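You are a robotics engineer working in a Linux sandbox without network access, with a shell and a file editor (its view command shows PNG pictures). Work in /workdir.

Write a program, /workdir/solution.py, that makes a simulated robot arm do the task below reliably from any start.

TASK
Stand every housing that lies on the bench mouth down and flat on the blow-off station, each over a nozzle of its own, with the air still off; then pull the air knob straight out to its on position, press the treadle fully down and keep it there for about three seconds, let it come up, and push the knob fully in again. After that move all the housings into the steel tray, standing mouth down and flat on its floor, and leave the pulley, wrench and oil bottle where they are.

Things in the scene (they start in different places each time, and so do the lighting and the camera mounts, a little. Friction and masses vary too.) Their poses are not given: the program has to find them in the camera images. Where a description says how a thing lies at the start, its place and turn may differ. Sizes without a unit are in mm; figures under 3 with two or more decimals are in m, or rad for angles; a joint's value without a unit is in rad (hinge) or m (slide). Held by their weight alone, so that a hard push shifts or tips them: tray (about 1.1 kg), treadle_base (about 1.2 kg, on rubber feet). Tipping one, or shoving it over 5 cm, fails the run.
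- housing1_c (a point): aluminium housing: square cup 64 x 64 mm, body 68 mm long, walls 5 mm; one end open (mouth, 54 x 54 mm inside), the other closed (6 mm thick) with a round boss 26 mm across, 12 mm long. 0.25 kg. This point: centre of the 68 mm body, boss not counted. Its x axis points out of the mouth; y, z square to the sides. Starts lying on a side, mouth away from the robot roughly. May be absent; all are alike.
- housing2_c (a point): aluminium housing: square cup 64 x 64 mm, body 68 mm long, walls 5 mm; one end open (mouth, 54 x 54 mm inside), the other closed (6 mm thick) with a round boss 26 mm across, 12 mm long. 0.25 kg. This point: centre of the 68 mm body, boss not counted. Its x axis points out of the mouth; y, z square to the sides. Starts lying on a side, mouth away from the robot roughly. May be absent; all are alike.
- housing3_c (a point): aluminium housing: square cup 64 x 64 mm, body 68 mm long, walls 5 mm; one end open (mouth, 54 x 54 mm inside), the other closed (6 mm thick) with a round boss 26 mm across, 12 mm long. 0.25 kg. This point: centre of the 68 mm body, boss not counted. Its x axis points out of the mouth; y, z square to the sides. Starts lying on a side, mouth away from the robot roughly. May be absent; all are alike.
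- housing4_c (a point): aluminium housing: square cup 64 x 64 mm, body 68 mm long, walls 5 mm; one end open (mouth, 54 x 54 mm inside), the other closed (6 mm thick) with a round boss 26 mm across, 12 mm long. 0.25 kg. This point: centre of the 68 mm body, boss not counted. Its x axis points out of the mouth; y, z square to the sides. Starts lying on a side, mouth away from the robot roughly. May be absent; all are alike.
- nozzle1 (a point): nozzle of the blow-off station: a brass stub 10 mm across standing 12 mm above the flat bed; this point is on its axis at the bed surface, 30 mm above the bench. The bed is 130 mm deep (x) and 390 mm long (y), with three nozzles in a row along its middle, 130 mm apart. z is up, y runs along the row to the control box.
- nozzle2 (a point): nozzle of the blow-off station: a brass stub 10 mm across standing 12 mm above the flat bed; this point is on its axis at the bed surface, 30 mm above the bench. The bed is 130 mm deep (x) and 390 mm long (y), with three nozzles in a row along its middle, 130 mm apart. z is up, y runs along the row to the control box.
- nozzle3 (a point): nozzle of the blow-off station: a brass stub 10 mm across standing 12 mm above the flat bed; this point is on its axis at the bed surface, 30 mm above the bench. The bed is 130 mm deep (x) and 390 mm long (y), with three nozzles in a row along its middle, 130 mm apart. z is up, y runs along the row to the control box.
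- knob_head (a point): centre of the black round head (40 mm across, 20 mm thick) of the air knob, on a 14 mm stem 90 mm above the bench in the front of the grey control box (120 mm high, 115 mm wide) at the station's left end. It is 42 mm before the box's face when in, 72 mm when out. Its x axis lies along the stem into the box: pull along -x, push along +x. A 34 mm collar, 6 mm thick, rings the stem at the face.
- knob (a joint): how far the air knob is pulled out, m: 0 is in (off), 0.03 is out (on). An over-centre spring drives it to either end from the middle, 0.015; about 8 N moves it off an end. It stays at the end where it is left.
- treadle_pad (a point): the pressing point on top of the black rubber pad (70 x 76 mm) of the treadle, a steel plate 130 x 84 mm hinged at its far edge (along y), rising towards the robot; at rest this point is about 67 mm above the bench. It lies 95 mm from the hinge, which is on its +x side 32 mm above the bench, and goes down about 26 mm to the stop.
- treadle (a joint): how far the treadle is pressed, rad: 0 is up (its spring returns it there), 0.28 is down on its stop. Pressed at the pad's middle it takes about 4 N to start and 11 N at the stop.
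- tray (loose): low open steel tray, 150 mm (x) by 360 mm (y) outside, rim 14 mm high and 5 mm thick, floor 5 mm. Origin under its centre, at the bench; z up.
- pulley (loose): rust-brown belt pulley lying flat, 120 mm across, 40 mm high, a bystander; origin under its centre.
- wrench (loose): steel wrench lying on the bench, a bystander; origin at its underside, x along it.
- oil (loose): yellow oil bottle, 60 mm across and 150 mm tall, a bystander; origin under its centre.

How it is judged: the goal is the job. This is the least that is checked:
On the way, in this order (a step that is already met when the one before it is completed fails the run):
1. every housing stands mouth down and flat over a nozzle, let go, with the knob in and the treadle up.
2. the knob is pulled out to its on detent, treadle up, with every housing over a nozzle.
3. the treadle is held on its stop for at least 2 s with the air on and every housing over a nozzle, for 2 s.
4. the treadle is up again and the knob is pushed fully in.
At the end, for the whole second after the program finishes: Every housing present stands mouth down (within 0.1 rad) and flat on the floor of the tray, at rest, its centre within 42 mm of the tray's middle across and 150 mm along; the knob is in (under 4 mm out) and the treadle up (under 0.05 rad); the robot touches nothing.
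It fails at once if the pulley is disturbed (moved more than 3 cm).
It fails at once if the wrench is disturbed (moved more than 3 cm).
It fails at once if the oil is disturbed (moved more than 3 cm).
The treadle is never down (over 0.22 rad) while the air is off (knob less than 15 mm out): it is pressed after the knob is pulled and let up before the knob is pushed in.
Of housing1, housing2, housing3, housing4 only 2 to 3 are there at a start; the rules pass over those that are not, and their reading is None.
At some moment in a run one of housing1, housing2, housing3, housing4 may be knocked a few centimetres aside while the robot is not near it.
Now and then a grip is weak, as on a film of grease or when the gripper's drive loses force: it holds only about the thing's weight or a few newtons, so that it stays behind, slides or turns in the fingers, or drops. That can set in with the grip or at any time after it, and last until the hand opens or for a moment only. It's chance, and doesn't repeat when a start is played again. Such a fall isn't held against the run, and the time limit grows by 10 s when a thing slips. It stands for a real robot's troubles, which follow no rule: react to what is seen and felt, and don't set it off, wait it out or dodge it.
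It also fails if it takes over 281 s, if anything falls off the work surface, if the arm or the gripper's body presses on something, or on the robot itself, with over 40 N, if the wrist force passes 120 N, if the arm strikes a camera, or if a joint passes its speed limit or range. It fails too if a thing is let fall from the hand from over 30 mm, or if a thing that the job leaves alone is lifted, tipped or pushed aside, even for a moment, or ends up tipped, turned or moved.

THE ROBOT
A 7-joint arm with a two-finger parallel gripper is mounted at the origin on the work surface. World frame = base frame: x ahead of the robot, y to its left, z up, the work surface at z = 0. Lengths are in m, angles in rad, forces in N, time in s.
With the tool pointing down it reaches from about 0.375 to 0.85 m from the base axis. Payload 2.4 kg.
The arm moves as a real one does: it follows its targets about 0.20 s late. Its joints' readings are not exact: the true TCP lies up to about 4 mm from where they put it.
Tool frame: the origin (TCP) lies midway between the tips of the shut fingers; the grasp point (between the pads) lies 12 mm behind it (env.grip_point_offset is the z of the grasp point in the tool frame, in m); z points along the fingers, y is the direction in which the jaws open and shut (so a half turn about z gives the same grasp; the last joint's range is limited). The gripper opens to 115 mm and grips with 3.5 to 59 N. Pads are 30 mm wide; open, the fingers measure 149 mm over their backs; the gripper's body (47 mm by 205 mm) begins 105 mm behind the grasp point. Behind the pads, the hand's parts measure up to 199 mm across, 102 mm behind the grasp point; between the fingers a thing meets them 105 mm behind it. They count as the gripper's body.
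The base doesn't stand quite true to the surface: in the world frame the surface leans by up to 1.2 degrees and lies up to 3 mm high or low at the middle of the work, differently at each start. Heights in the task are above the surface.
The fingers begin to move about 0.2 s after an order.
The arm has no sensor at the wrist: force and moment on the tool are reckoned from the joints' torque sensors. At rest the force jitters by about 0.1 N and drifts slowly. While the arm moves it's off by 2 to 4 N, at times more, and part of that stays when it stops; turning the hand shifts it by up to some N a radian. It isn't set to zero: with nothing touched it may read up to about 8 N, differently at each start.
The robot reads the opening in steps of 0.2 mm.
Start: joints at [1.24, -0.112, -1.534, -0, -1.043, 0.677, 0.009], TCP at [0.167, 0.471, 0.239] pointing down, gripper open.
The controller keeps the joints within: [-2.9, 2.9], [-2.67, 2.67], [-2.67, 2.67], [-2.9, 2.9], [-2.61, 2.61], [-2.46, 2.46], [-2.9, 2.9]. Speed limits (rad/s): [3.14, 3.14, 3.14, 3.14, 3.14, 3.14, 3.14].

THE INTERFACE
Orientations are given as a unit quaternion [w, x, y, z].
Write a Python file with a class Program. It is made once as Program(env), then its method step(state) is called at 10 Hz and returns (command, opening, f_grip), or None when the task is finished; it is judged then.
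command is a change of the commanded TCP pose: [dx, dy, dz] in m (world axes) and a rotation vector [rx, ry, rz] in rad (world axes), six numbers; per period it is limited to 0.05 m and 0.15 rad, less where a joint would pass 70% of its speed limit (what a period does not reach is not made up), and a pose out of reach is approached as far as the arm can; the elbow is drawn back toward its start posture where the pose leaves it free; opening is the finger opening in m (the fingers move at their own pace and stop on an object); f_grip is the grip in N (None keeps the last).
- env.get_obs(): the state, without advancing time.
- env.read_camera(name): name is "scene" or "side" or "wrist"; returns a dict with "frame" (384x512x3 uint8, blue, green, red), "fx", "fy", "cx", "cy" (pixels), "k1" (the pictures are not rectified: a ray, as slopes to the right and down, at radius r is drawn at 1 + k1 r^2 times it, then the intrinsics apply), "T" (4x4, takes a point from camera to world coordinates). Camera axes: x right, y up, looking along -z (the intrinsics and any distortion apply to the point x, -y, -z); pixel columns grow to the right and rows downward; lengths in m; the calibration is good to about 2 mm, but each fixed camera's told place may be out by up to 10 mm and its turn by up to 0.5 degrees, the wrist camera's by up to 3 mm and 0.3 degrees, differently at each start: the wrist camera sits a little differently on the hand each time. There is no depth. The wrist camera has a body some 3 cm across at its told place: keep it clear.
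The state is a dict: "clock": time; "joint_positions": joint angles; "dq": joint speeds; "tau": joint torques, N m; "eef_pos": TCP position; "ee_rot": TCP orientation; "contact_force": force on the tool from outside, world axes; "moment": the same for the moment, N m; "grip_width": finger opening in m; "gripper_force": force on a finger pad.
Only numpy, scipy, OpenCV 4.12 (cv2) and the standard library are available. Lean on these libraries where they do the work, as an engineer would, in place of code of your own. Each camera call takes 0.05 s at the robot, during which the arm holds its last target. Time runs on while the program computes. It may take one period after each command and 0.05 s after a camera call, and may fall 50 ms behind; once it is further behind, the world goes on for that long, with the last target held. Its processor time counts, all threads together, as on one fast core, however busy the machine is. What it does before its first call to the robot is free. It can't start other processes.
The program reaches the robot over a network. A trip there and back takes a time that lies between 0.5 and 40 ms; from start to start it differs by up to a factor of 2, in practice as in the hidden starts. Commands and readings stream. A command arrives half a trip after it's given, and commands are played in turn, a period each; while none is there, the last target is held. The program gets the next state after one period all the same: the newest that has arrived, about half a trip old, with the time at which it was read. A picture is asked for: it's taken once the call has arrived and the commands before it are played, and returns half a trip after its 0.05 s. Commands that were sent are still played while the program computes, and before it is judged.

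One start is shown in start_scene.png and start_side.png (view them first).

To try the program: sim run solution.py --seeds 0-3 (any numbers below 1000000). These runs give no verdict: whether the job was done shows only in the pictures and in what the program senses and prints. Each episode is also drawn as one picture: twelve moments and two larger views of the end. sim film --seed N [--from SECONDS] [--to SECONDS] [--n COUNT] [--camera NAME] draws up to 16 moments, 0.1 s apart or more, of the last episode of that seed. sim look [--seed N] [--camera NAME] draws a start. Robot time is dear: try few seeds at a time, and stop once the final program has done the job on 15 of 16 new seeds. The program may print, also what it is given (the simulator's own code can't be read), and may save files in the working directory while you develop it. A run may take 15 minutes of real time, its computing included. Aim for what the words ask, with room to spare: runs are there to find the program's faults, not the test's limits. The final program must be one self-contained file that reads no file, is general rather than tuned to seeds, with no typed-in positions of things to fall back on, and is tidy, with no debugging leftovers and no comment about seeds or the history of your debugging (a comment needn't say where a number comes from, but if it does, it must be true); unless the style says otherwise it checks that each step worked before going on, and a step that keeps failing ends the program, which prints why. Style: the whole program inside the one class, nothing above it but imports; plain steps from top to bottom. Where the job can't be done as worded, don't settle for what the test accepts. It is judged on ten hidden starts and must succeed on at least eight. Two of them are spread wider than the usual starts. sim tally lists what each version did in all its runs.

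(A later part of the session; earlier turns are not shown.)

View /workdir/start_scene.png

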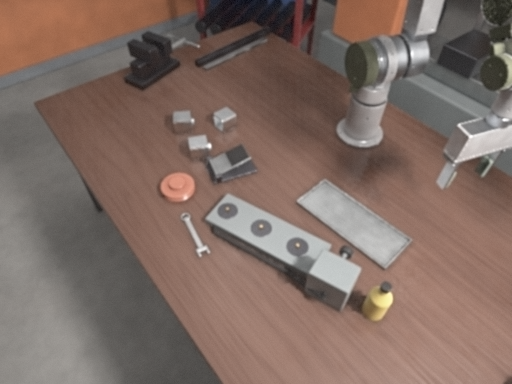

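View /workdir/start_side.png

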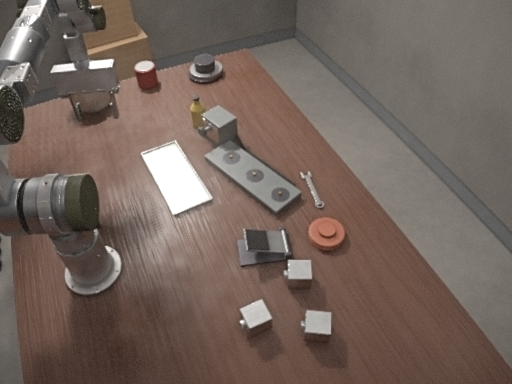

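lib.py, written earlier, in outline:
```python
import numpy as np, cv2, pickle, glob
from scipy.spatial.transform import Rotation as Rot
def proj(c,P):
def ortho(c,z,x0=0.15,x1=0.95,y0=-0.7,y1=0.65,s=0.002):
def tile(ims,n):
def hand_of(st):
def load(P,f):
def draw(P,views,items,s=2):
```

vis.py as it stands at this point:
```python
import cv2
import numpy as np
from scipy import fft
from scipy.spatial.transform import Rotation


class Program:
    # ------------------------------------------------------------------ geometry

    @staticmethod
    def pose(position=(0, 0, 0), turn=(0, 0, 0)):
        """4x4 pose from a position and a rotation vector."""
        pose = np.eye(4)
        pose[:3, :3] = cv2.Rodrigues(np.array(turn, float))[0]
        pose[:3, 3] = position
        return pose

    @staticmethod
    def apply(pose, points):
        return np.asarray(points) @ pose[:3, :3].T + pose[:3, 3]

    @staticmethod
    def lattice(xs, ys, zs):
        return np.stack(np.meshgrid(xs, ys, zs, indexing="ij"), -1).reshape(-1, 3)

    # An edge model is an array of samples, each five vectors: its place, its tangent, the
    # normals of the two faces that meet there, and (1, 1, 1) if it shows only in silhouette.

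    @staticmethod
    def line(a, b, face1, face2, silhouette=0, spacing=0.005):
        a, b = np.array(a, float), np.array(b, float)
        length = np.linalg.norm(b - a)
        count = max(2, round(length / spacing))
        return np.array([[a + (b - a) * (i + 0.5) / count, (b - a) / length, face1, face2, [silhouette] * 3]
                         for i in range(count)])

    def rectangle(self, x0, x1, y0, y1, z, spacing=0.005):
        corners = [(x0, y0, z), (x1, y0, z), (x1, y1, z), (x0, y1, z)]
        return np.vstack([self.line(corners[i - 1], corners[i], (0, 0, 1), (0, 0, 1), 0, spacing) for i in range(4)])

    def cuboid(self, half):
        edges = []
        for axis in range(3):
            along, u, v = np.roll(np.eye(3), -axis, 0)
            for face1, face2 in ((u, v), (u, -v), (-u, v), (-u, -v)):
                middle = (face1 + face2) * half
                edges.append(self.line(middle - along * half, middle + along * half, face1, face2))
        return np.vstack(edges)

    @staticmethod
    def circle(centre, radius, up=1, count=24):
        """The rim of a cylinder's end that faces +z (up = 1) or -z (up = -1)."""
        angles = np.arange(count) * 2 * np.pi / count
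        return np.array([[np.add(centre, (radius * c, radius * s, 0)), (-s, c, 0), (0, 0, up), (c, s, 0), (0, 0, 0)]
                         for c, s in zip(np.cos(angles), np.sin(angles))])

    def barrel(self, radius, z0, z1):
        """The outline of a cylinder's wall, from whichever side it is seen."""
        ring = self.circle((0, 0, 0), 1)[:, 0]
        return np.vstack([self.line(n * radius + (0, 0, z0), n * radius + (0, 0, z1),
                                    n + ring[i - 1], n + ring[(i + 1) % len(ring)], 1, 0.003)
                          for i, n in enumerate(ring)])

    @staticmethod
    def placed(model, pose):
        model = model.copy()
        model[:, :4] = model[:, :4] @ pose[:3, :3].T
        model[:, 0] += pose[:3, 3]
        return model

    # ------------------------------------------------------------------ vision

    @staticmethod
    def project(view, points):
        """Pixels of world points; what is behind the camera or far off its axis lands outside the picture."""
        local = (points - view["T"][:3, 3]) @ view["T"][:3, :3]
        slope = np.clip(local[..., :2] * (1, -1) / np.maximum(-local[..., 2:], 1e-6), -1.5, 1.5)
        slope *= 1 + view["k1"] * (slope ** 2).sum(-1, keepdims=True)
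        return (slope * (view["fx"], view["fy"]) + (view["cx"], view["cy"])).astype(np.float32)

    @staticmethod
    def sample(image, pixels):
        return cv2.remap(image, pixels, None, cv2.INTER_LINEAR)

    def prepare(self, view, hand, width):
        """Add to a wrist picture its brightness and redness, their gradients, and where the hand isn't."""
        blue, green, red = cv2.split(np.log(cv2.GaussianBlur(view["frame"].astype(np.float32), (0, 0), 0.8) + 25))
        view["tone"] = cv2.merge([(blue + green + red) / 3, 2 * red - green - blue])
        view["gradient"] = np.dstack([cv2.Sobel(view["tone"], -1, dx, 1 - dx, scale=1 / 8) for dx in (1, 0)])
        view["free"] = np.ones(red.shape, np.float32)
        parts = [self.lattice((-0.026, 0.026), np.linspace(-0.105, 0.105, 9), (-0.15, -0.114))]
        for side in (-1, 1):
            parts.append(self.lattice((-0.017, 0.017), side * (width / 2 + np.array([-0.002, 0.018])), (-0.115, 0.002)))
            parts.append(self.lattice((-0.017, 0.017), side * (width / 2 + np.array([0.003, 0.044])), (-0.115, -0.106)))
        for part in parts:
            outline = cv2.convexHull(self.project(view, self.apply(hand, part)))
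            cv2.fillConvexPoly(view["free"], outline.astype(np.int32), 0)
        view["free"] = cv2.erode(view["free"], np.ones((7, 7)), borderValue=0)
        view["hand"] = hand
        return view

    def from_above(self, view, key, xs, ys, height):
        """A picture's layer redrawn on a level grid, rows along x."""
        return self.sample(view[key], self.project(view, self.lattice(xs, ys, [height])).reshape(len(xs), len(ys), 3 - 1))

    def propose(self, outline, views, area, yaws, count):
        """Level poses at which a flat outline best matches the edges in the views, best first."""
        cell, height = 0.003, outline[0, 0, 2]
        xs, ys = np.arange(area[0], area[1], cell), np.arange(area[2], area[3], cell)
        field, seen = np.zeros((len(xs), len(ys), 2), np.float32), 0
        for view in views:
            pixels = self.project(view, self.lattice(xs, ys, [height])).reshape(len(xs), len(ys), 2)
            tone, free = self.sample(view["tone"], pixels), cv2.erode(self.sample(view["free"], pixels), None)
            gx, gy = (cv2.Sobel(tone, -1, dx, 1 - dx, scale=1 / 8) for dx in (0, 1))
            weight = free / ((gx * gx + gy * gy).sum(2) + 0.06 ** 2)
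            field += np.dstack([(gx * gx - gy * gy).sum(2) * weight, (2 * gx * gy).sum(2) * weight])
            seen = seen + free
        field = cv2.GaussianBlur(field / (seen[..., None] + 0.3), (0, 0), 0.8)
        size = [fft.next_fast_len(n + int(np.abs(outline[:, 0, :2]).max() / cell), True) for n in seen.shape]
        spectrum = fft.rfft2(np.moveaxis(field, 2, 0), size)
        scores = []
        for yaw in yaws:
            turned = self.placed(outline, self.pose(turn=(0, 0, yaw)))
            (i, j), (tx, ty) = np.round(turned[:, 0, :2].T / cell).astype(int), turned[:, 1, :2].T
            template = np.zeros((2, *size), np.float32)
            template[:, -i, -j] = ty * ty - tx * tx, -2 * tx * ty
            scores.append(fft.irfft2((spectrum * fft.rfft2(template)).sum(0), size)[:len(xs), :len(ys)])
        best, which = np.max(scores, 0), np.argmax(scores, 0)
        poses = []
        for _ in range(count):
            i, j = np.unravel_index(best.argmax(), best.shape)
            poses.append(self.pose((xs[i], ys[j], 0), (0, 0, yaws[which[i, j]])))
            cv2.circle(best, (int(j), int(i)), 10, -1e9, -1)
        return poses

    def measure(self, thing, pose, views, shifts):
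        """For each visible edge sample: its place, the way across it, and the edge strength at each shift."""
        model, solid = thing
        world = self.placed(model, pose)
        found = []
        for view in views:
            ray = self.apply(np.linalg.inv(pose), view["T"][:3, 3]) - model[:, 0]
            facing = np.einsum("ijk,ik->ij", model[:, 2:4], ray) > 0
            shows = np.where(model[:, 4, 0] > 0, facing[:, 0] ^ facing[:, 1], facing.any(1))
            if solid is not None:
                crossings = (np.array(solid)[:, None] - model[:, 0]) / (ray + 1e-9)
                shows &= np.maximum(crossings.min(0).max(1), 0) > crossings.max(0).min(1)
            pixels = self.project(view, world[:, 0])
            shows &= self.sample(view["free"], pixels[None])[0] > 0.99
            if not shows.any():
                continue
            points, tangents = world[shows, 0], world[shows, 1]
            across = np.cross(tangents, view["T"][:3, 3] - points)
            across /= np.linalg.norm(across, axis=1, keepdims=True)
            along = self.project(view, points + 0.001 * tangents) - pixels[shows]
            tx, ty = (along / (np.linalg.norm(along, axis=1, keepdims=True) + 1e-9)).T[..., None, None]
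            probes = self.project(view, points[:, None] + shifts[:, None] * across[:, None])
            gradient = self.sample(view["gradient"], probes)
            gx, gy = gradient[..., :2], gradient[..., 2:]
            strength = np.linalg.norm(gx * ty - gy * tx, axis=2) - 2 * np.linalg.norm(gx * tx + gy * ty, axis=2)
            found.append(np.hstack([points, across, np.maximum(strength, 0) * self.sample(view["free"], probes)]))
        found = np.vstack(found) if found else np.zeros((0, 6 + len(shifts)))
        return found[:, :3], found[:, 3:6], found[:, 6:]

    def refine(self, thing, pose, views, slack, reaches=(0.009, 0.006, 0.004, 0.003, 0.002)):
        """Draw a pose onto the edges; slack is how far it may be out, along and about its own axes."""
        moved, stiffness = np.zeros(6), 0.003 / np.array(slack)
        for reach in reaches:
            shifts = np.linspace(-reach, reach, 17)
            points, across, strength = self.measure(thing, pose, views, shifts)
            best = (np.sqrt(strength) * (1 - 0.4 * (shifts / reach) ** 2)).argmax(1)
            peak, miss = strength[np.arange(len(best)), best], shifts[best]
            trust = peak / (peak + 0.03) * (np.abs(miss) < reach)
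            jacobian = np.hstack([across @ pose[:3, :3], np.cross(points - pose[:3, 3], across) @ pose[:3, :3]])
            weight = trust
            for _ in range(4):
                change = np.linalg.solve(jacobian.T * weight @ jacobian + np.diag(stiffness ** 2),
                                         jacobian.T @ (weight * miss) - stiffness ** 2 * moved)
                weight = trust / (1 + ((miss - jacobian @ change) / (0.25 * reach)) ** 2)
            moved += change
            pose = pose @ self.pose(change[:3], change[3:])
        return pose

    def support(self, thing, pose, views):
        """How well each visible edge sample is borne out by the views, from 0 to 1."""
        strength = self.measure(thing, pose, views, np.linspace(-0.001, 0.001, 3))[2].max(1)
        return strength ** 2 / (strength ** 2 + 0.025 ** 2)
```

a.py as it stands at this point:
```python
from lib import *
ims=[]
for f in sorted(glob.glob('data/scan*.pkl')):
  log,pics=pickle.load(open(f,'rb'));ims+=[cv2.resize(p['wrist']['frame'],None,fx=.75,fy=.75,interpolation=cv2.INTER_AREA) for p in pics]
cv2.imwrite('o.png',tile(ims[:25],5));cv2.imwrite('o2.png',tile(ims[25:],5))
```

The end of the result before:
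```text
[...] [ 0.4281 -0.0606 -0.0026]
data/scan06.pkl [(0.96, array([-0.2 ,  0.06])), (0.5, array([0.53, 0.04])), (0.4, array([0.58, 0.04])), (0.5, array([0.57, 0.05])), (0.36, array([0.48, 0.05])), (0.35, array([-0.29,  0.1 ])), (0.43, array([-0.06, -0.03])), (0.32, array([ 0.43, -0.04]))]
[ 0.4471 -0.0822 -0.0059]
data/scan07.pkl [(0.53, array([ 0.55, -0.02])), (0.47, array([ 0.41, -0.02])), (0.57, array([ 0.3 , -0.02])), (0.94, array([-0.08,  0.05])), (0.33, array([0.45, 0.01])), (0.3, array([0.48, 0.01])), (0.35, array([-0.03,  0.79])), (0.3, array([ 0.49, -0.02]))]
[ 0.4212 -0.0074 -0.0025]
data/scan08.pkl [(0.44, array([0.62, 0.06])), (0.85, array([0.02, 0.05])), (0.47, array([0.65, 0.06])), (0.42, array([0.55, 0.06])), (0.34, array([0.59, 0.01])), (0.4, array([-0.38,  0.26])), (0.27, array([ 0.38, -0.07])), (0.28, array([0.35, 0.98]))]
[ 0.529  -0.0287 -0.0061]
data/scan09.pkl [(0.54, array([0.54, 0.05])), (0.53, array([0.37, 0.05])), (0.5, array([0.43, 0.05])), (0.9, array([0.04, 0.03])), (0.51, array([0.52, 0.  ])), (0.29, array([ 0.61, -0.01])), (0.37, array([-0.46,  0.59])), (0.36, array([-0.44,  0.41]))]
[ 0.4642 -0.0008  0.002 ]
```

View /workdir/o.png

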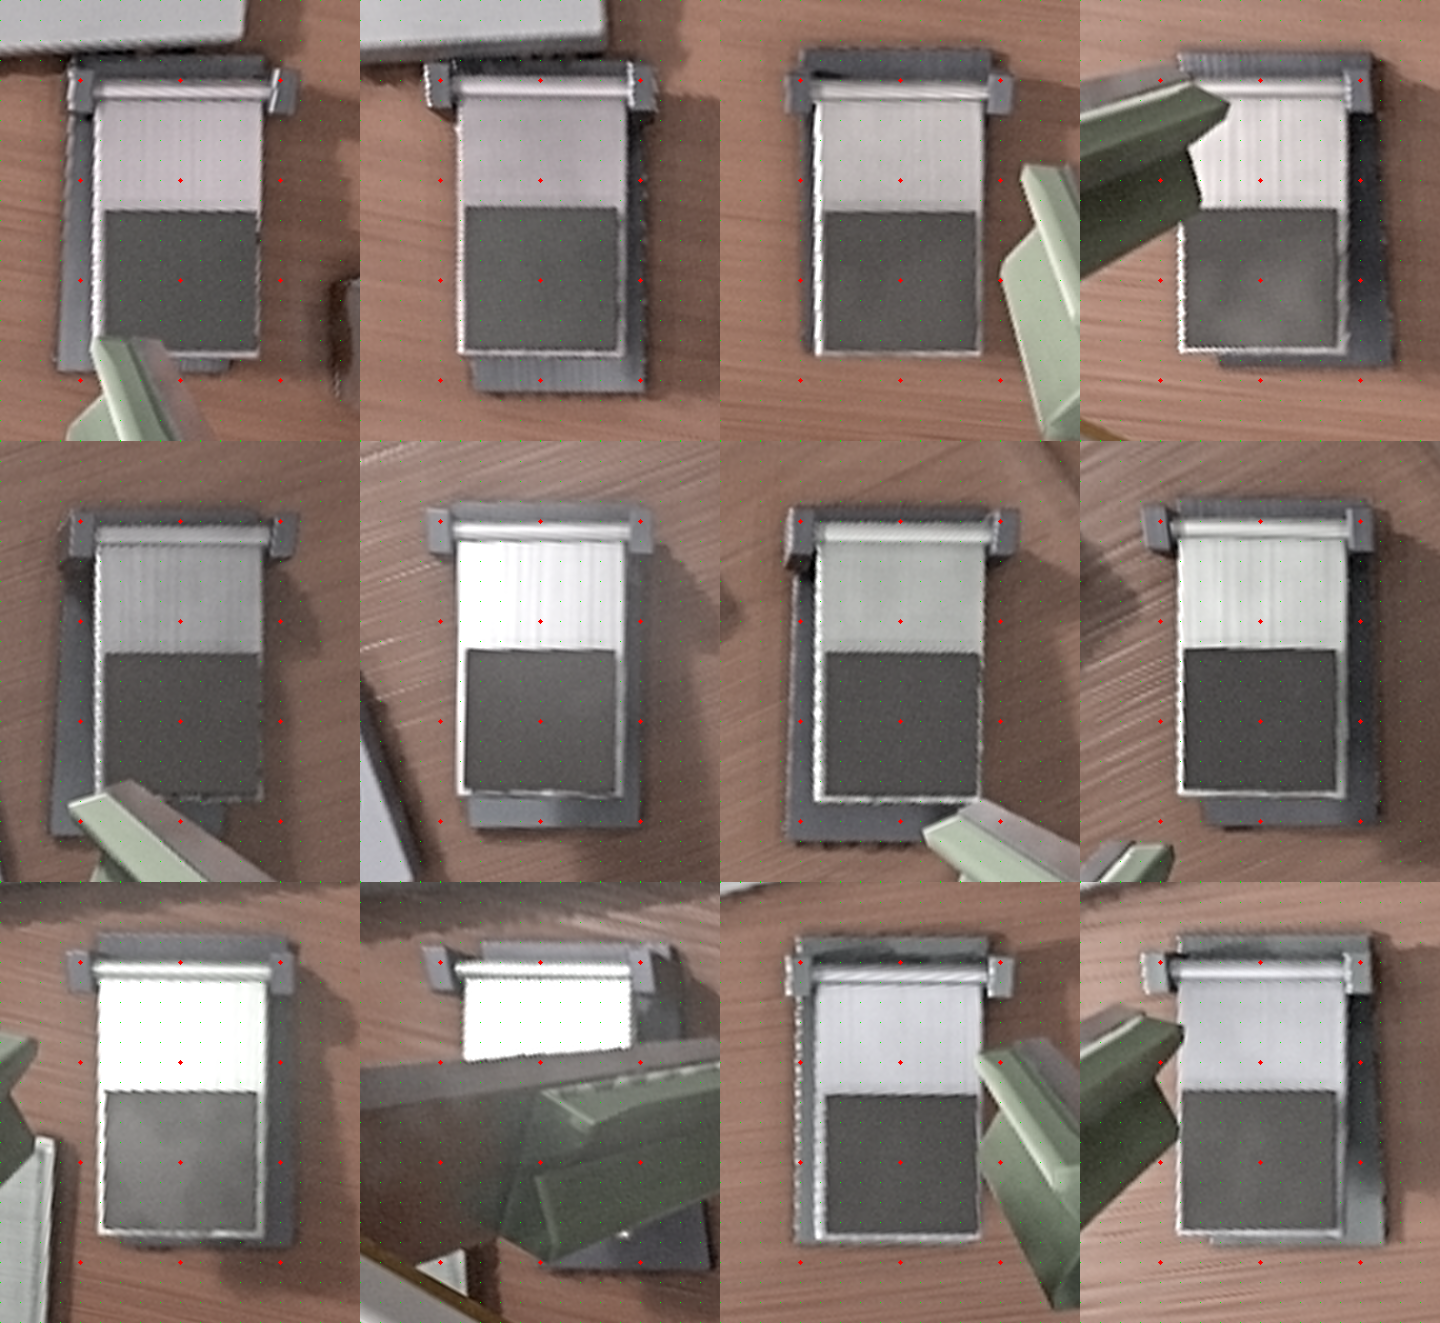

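```bash
cd /workdir; python3 - <<'E'
s=open('vis.py').read()
a=s.index("    def from_above");b=s.index("    def propose")
s=s[:a]+s[b:]
body=s[s.index("    # ------------------------------------------------------------------ geometry"):]
open('part_vis.py','w').write(body)
E
cat > part_head.py <<'E'
import cv2
import numpy as np
from scipy import fft
from scipy.spatial.transform import Rotation


class Program:
    """Blows off the housings and puts them in the tray; job() lists the steps.

    Things are found by fitting edge models to wrist pictures. A housing's frame has its origin in the
    middle of the body and z out of the mouth; the other frames lie on the bench, z up.
    """

    class GiveUp(Exception):
        """A step that cannot be made to work."""

    BENCH = (0.15, 0.95, -0.75, 0.7)            # searched part of the bench: x from, to, y from, to
    HALF = np.array([0.032, 0.032, 0.034])      # of a housing's body
    BALANCE = np.array([0, 0, -0.008])          # a housing's centre of mass
    NOZZLES = (-0.13, 0, 0.13)                  # along the station
    SLOTS = (-0.105, 0, 0.105)                  # along the tray
    KNOB = np.array([-0.022, 0.272, 0.09])      # the head when in, in the station's frame
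    STROKE = 0.03
    WIDE = 0.115

    def __init__(self, env):
        cv2.setNumThreads(1)
        self.env = env
        self.state = self.command = None
        self.opening, self.grip = self.WIDE, 20
        self.station = self.tray = self.treadle = None
        self.fixtures, self.housings, self.spare_spots = [], [], []
        self.build_models()
        self.steps = self.job()

    def step(self, state):
        self.state = state
        try:
            return next(self.steps), self.opening, self.grip
        except StopIteration:
            return None
        except self.GiveUp as reason:
            print("Stopped:", reason)
            return None

    def note(self, text):
        print(f"{self.state['clock']:6.1f} s  {text}")

E
cat > part_find.py <<'E'

    # ------------------------------------------------------------------ finding things

    def build_models(self):
        """Each model is its edge samples and the corners of a box that can hide them, or None."""
        up = (0, 0, 1)
        self.bed_outline = np.vstack([self.rectangle(-0.065, 0.065, -0.175, 0.215, 0.03, 0.008)]
                                     + [self.circle((0, y, 0.03), 0.033) for y in self.NOZZLES])
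        self.station_model = (np.vstack([self.bed_outline, self.rectangle(0.02, 0.11, 0.215, 0.33, 0.12, 0.008)]
                                        + [self.circle((0, y, 0.042), 0.005, count=8) for y in self.NOZZLES]),
                              [(0.021, 0.216, 0), (0.109, 0.329, 0.119)])
        self.tray_outline = self.rectangle(-0.075, 0.075, -0.18, 0.18, 0.014, 0.008)
        self.tray_model = (self.tray_outline, None)
        plate = [self.line((0.038, y, -0.004), (0.085, y, -0.004), up, up) for y in (-0.042, 0.042)]
        self.treadle_model = (self.placed(np.vstack(plate + [self.rectangle(-0.035, 0.035, -0.038, 0.038, 0)]),
                                          self.pose((0, 0, 0.067), (0, 0.3, 0))), None)
        head = [self.circle((0, 0, 0.01), 0.02), self.circle((0, 0, -0.01), 0.02, -1), self.barrel(0.02, -0.01, 0.01)]
        self.knob_model = (self.placed(np.vstack(head), self.pose(turn=(0, np.pi / 2, 0))), None)
        self.cube_model = (self.cuboid(np.full(3, 0.0325)), None)
        self.housing_model = (np.vstack([self.cuboid(self.HALF), self.rectangle(-0.027, 0.027, -0.027, 0.027, 0.034),
                                         self.circle((0, 0, -0.046), 0.013, -1), self.barrel(0.013, -0.046, -0.034)]),
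                              [0.0005 - self.HALF, self.HALF - 0.0005])

    def find_fixture(self, name, thing, outline, views, tries, avoid=()):
        """The pose of a thing that stands flat on the bench with its x axis away from the robot."""
        poses = [self.refine(thing, pose, views, (0.02, 0.02, 0.01, 0.02, 0.02, 0.1))
                 for pose in self.propose(outline, views, self.BENCH, np.arange(-1.3, 1.3, 0.05), tries)
                 if all(np.linalg.norm(pose[:2, 3] - other[:2, 3]) > 0.1 for other in avoid)]
        scores = [self.quality(thing, pose, views) for pose in poses]
        if max(scores, default=0) < 0.6:
            raise self.GiveUp(f"the {name} was not found")
        return poses[np.argmax(scores)]

    def quality(self, thing, pose, views):
        support = self.support(thing, pose, views)
        return support.sum() / (len(support) + 10)

    def colour(self, views, points):
        """Median brightness and redness at some points."""
        tones = []
        for view in views:
            pixels = self.project(view, points)[None]
            tones.append(self.sample(view["tone"], pixels)[self.sample(view["free"], pixels) > 0.99])
        tones = np.vstack(tones)
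        return np.median(tones, 0) if len(tones) else np.full(2, np.nan)

    def find_pulley(self, views):
        """The best 120 mm circle that is redder than the bench."""
        for pose in self.propose(self.circle((0, 0, 0.028), 0.06, count=72), views, self.BENCH, [0], 5):
            inside, outside = (self.colour(views, self.apply(pose, self.circle((0, 0, 0.028), radius)[:, 0]))[1]
                               for radius in (0.045, 0.085))
            if inside > max(outside + 0.15, 0.6):
                return pose
        return None

    def find_oil(self, views):
        """The place at which an upright bottle covers the most yellow in all the views."""
        xs, ys = np.arange(*self.BENCH[:2], 0.005), np.arange(*self.BENCH[2:], 0.005)
        votes = 0
        for view in views:
            yellow = cv2.inRange(cv2.cvtColor(view["frame"], cv2.COLOR_BGR2HSV), (20, 110, 50), (38, 255, 255))
            yellow = cv2.blur(yellow * view["free"] / 255, (21, 21))
            for height in (0.02, 0.06, 0.1):
                pixels = self.project(view, self.lattice(xs, ys, [height])).reshape(len(xs), len(ys), 2)
                votes = votes + self.sample(yellow, pixels)
        votes = cv2.GaussianBlur(votes, (0, 0), 2)
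        i, j = np.unravel_index(votes.argmax(), votes.shape)
        return self.pose((xs[i], ys[j], 0)) if votes[i, j] > 1 else None

    def fit_housing(self, cube, views):
        """Tell which face of a cube is the mouth, by the boss and the rim; returns the pose and its quality."""
        turns = [(0, 0, 0), (np.pi, 0, 0)] + [sign * np.pi / 2 * axis for axis in np.eye(3)[:2] for sign in (-1, 1)]
        poses = [self.refine(self.housing_model, cube @ self.pose(turn=turn), views, [0.01] * 3 + [0.05] * 3,
                             (0.004, 0.003, 0.002)) for turn in turns]
        best = max(poses, key=lambda pose: (self.support(self.housing_model, pose, views) - 0.4).sum())
        return best, self.quality(self.housing_model, best, views)

    def find_housings(self, views, area, guesses=()):
        """The housings in an area, best first, lying or standing on the bench, the tray or the bed."""
        cubes = list(guesses)
        for top in (0.066, 0.097):
            outline = self.rectangle(-0.033, 0.033, -0.033, 0.033, top, 0.004)
            count = 10 if area == self.BENCH else 4
            cubes += [pose @ self.pose((0, 0, top - 0.033))
                      for pose in self.propose(outline, views, area, np.arange(0, np.pi / 2, 0.1), count)]
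        found = []
        for cube in cubes:
            face = cube[:3, 3] + self.lattice(np.linspace(-0.02, 0.02, 5), np.linspace(-0.02, 0.02, 5), [0.03])
            if not self.colour(views, face)[1] < 0.25 or self.depth_in_fixtures(cube[:3, 3]) > -0.012:
                continue
            cube = self.refine(self.cube_model, cube, views, [0.02] * 3 + [0.1] * 3,
                               (0.012, 0.009, 0.006, 0.004, 0.003, 0.002))
            found.append((cube, self.quality(self.cube_model, cube, views)))
        housings = []
        for cube, quality in sorted(found, key=lambda item: -item[1]):
            if quality > 0.3 and all(np.linalg.norm(cube[:3, 3] - other[:3, 3]) > 0.055 for other in housings):
                pose, quality = self.fit_housing(cube, views)
                self.last_q.append((round(float(quality),2),pose[:3,3].round(3),pose[:3,2].round(2)))
                if quality > 0.45:
                    housings.append(pose)
        return housings
    last_q=[]
    def depth_in_fixtures(self,p): return -1
E
cat part_head.py part_vis.py part_find.py > vis2.py; echo "    def job(self): pass" >> vis2.py
cat > t3.py <<'E'
from lib import *
from vis2 import Program
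import time
P=Program(None);ims=[]
for f in sorted(glob.glob('data/scan*.pkl')):
    V=load(P,f);t=time.time()
    s=P.find_fixture('s',P.station_model,P.bed_outline,V,2)
    tr=P.find_fixture('t',P.tray_model,P.tray_outline,V,6,[s])
    te=P.find_fixture('te',P.treadle_model,P.rectangle(-.034,.034,-.038,.038,.067),V,8)
    pu=P.find_pulley(V);oil=P.find_oil(V);t1=time.time()
    P.last_q.clear();H=P.find_housings(V,P.BENCH)
    k=s@P.pose(P.KNOB);k2=P.refine(P.knob_model,k,V,[.01]*3+[.001]*3)
    print(f,round(t1-t,1),round(time.time()-t1,1),[P.quality(m,p,V).round(2) for m,p in((P.station_model,s),(P.tray_model,tr),(P.treadle_model,te),(P.knob_model,k2))],(np.linalg.inv(k)@k2)[:3,3],pu[:2,3],oil[:2,3])
    for q in P.last_q: print('    ',*q)
    ims+=draw(P,[V[1],V[3]],[(P.station_model,s),(P.tray_model,tr),(P.treadle_model,te),(P.knob_model,k2),((P.circle((0,0,.028),.06),None),pu),((P.barrel(.03,0,.1),None),oil)]+[(P.housing_model,h) for h in H],1)
cv2.imwrite('o.png',tile(ims,4))
E
export OMP_NUM_THREADS=1 OPENBLAS_NUM_THREADS=1; python3 t3.py
```

View /workdir/o.png

```text
data/scan00.pkl 3.4 2.9 [np.float64(0.93), np.float64(0.94), np.float64(0.88), np.float64(0.59)] [ 0.0001 -0.0012  0.0018] [ 0.768 -0.237] [0.54  0.485]
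     0.78 [ 0.329 -0.302  0.028] [1.   0.06 0.  ]
     0.71 [ 0.498 -0.29   0.027] [0.94 0.34 0.01]
     0.59 [ 0.51  -0.145  0.032] [ 0.99  0.15 -0.03]
     0.53 [0.465 0.035 0.061] [ 1.    0.   -0.09]
     0.41 [0.401 0.038 0.037] [-0.   -1.   -0.04]
     0.41 [0.4   0.038 0.037] [-0.   -1.   -0.04]
     0.39 [0.672 0.292 0.093] [ 0.23 -0.97 -0.08]
     0.41 [ 0.583 -0.127  0.028] [0.98 0.09 0.16]
     0.38 [0.654 0.337 0.071] [-0.98 -0.15 -0.13]
data/scan01.pkl 3.6 2.4 [np.float64(0.94), np.float64(0.93), np.float64(0.88), np.float64(0.58)] [ 0.0008 -0.0005  0.0011] [ 0.78  -0.225] [0.55  0.485]
     0.69 [ 0.559 -0.41   0.026] [ 0.87  0.49 -0.  ]
     0.58 [ 0.38  -0.246  0.024] [ 0.8  -0.6   0.02]
     0.65 [0.415 0.189 0.065] [ 0.99 -0.1  -0.13]
     0.69 [ 0.407 -0.051  0.039] [ 0.97  0.1  -0.21]
     0.56 [ 0.473 -0.042  0.018] [0.06 0.14 0.99]
     0.48 [0.651 0.356 0.084] [-0.98 -0.11 -0.15]
     0.47 [ 0.608 -0.044  0.07 ] [-0.99 -0.15 -0.06]
data/scan02.pkl 3.7 2.5 [np.float64(0.9), np.float64(0.94), np.float64(0.86), np.float64(0.43)] [-0.0004  0.0006 -0.0028] [ 0.771 -0.249] [0.53 0.51]
     0.69 [ 0.438 -0.362  0.035] [ 0.93 -0.37  0.01]
     0.61 [ 0.299 -0.314  0.039] [ 0.85 -0.52  0.  ]
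     0.53 [ 0.5   -0.168  0.068] [-0.29 -0.96 -0.02]
     0.44 [ 0.565 -0.193  0.011] [-0.1  -0.05  0.99]
     0.44 [0.363 0.189 0.037] [ 0.97  0.   -0.23]
     0.43 [0.571 0.407 0.086] [-1.    0.03 -0.05]
     0.33 [0.586 0.356 0.087] [ 1.    0.   -0.04]
     0.38 [ 0.471 -0.024  0.009] [-0.   -0.29  0.96]
     0.31 [0.374 0.188 0.047] [0.04 0.05 1.  ]
data/scan03.pkl 3.3 2.8 [np.float64(0.92), np.float64(0.94), np.float64(0.9), np.float64(0.49)] [-0.0009 -0.0005 -0.0005] [ 0.786 -0.225] [0.62 0.54]
     0.75 [ 0.512 -0.321  0.034] [ 0.97  0.23 -0.  ]
     0.7 [ 0.639 -0.275  0.037] [0.94 0.35 0.01]
     0.61 [ 0.524 -0.487  0.04 ] [-0.74  0.67  0.01]
     0.6 [0.424 0.16  0.034] [ 0.99  0.05 -0.1 ]
     0.52 [ 0.541 -0.11   0.021] [ 0.92 -0.39  0.08]
     0.47 [ 0.602 -0.146  0.016] [-0.42 -0.9  -0.12]
     0.4 [0.636 0.398 0.084] [-0.96 -0.29  0.01]
     0.32 [0.629 0.479 0.042] [-0.02 -0.02  1.  ]
data/scan04.pkl 3.4 3.1 [np.float64(0.91), np.float64(0.94), np.float64(0.89), np.float64(0.4)] [-0.0002  0.002  -0.0002] [ 0.768 -0.258] [0.565 0.545]
     0.76 [ 0.508 -0.135  0.033] [0.95 0.31 0.  ]
     0.59 [0.497 0.081 0.009] [-0.22  0.97 -0.12]
     0.69 [0.433 0.068 0.038] [ 0.97  0.22 -0.1 ]
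     0.68 [ 0.41  -0.29   0.035] [ 0.93 -0.36 -0.02]
     0.61 [ 0.577 -0.29   0.031] [ 0.88 -0.48 -0.02]
     0.51 [0.389 0.177 0.042] [ 0.07 -0.99  0.08]
     0.36 [0.606 0.401 0.086] [-0.96 -0.27 -0.07]
     0.38 [0.547 0.391 0.054] [ 0.31 -0.95  0.1 ]
     0.32 [0.587 0.469 0.063] [-0.94 -0.33  0.05]
     0.32 [0.587 0.47  0.061] [-0.93 -0.36  0.04]
data/scan05.pkl 3.6 3.0 [np.float64(0.9), np.float64(0.93), np.float64(0.87), np.float64(0.57)] [0.0001 0.0001 0.0013] [ 0.705 -0.276] [0.605 0.49 ]
     0.72 [ 0.499 -0.298  0.032] [ 0.74  0.67 -0.01]
     0.66 [ 0.427 -0.055  0.049] [ 0.98 -0.12 -0.15]
     0.63 [ 0.433  0.174 -0.006] [ 1.   -0.03 -0.07]
     0.58 [ 0.491 -0.062  0.014] [0.04 0.16 0.99]
     0.6 [ 0.546 -0.453  0.028] [ 0.98  0.17 -0.04]
     0.43 [0.678 0.24  0.088] [ 0.15 -0.99  0.02]
     0.39 [0.661 0.291 0.057] [-0.05  0.99 -0.1 ]
     0.32 [0.374 0.172 0.046] [0.01 0.1  0.99]
data/scan06.pkl 3.5 2.6 [np.float64(0.93), np.float64(0.95), np.float64(0.91), np.float64(0.57)] [ 0.0006 -0.0002  0.0004] [ 0.726 -0.213] [0.6 0.5]
     0.77 [ 0.393 -0.319  0.032] [1.   0.07 0.01]
     0.73 [ 0.444 -0.079  0.041] [ 0.99  0.   -0.12]
     0.65 [ 0.513 -0.314  0.031] [-0.98  0.21  0.01]
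     0.65 [ 0.477 -0.428  0.03 ] [ 0.97 -0.21  0.12]
     0.62 [0.424 0.173 0.025] [ 0.99  0.07 -0.11]
     0.56 [0.623 0.353 0.075] [-0.97 -0.14 -0.21]
     0.5 [ 0.51  -0.08   0.017] [-0.   -0.08  1.  ]
     0.43 [0.361 0.169 0.034] [ 0.06 -0.99  0.09]
data/scan07.pkl 3.3 3.0 [np.float64(0.89), np.float64(0.94), np.float64(0.86), np.float64(0.5)] [-0.0005  0.      0.    ] [ 0.807 -0.219] [0.575 0.53 ]
     0.69 [ 0.36  -0.375  0.032] [ 0.98 -0.2  -0.01]
     0.74 [ 0.516 -0.169  0.031] [0.93 0.36 0.01]
     0.62 [ 0.684 -0.201  0.034] [ 1.   -0.    0.02]
     0.57 [0.479 0.019 0.025] [-0.04  0.27  0.96]
     0.66 [ 0.432 -0.012  0.087] [ 0.41 -0.91 -0.02]
     0.48 [0.391 0.191 0.035] [-0.1  -0.99  0.09]
     0.4 [0.565 0.387 0.057] [-0.13  0.07  0.99]
     0.38 [0.564 0.387 0.056] [-0.07  0.09  0.99]
     0.35 [0.552 0.432 0.058] [-0.17 -0.06  0.98]
data/scan08.pkl 3.4 2.0 [np.float64(0.86), np.float64(0.94), np.float64(0.82), np.float64(0.53)] [-0.0017 -0.0009 -0.0009] [ 0.75  -0.225] [0.675 0.405]
     0.71 [ 0.339 -0.346  0.023] [ 1.    0.03 -0.04]
     0.69 [ 0.492 -0.421  0.027] [ 0.98  0.2  -0.02]
     0.6 [ 0.41  -0.198  0.03 ] [0.85 0.53 0.01]
     0.46 [ 0.531 -0.037  0.034] [ 0.88  0.46 -0.1 ]
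     0.47 [0.522 0.329 0.069] [-0.9  -0.41 -0.13]
     0.43 [0.57  0.45  0.084] [ 0.37 -0.92  0.06]
     0.43 [0.586 0.005 0.023] [-0.19  0.25  0.95]
data/scan09.pkl 3.2 2.7 [np.float64(0.94), np.float64(0.93), np.float64(0.85), np.float64(0.58)] [-0.0001  0.     -0.003 ] [ 0.768 -0.201] [0.57  0.595]
     0.82 [ 0.39  -0.359  0.041] [ 0.91 -0.41 -0.  ]
     0.77 [ 0.477 -0.186  0.039] [ 0.98 -0.22 -0.03]
     0.7 [ 0.569 -0.339  0.041] [ 0.98 -0.2   0.03]
     0.54 [ 0.467 -0.003  0.073] [ 0.53 -0.85 -0.03]
     0.48 [0.532 0.467 0.088] [ 0.42 -0.91 -0.03]
     0.48 [0.514 0.039 0.025] [0.05 0.04 1.  ]
     0.45 [0.366 0.182 0.045] [ 0.98  0.03 -0.22]
     0.43 [0.469 0.352 0.025] [-0.91 -0.41 -0.08]
     0.46 [0.364 0.184 0.037] [ 0.97  0.03 -0.22]
     0.41 [0.504 0.523 0.036] [-0.91 -0.4  -0.1 ]
```

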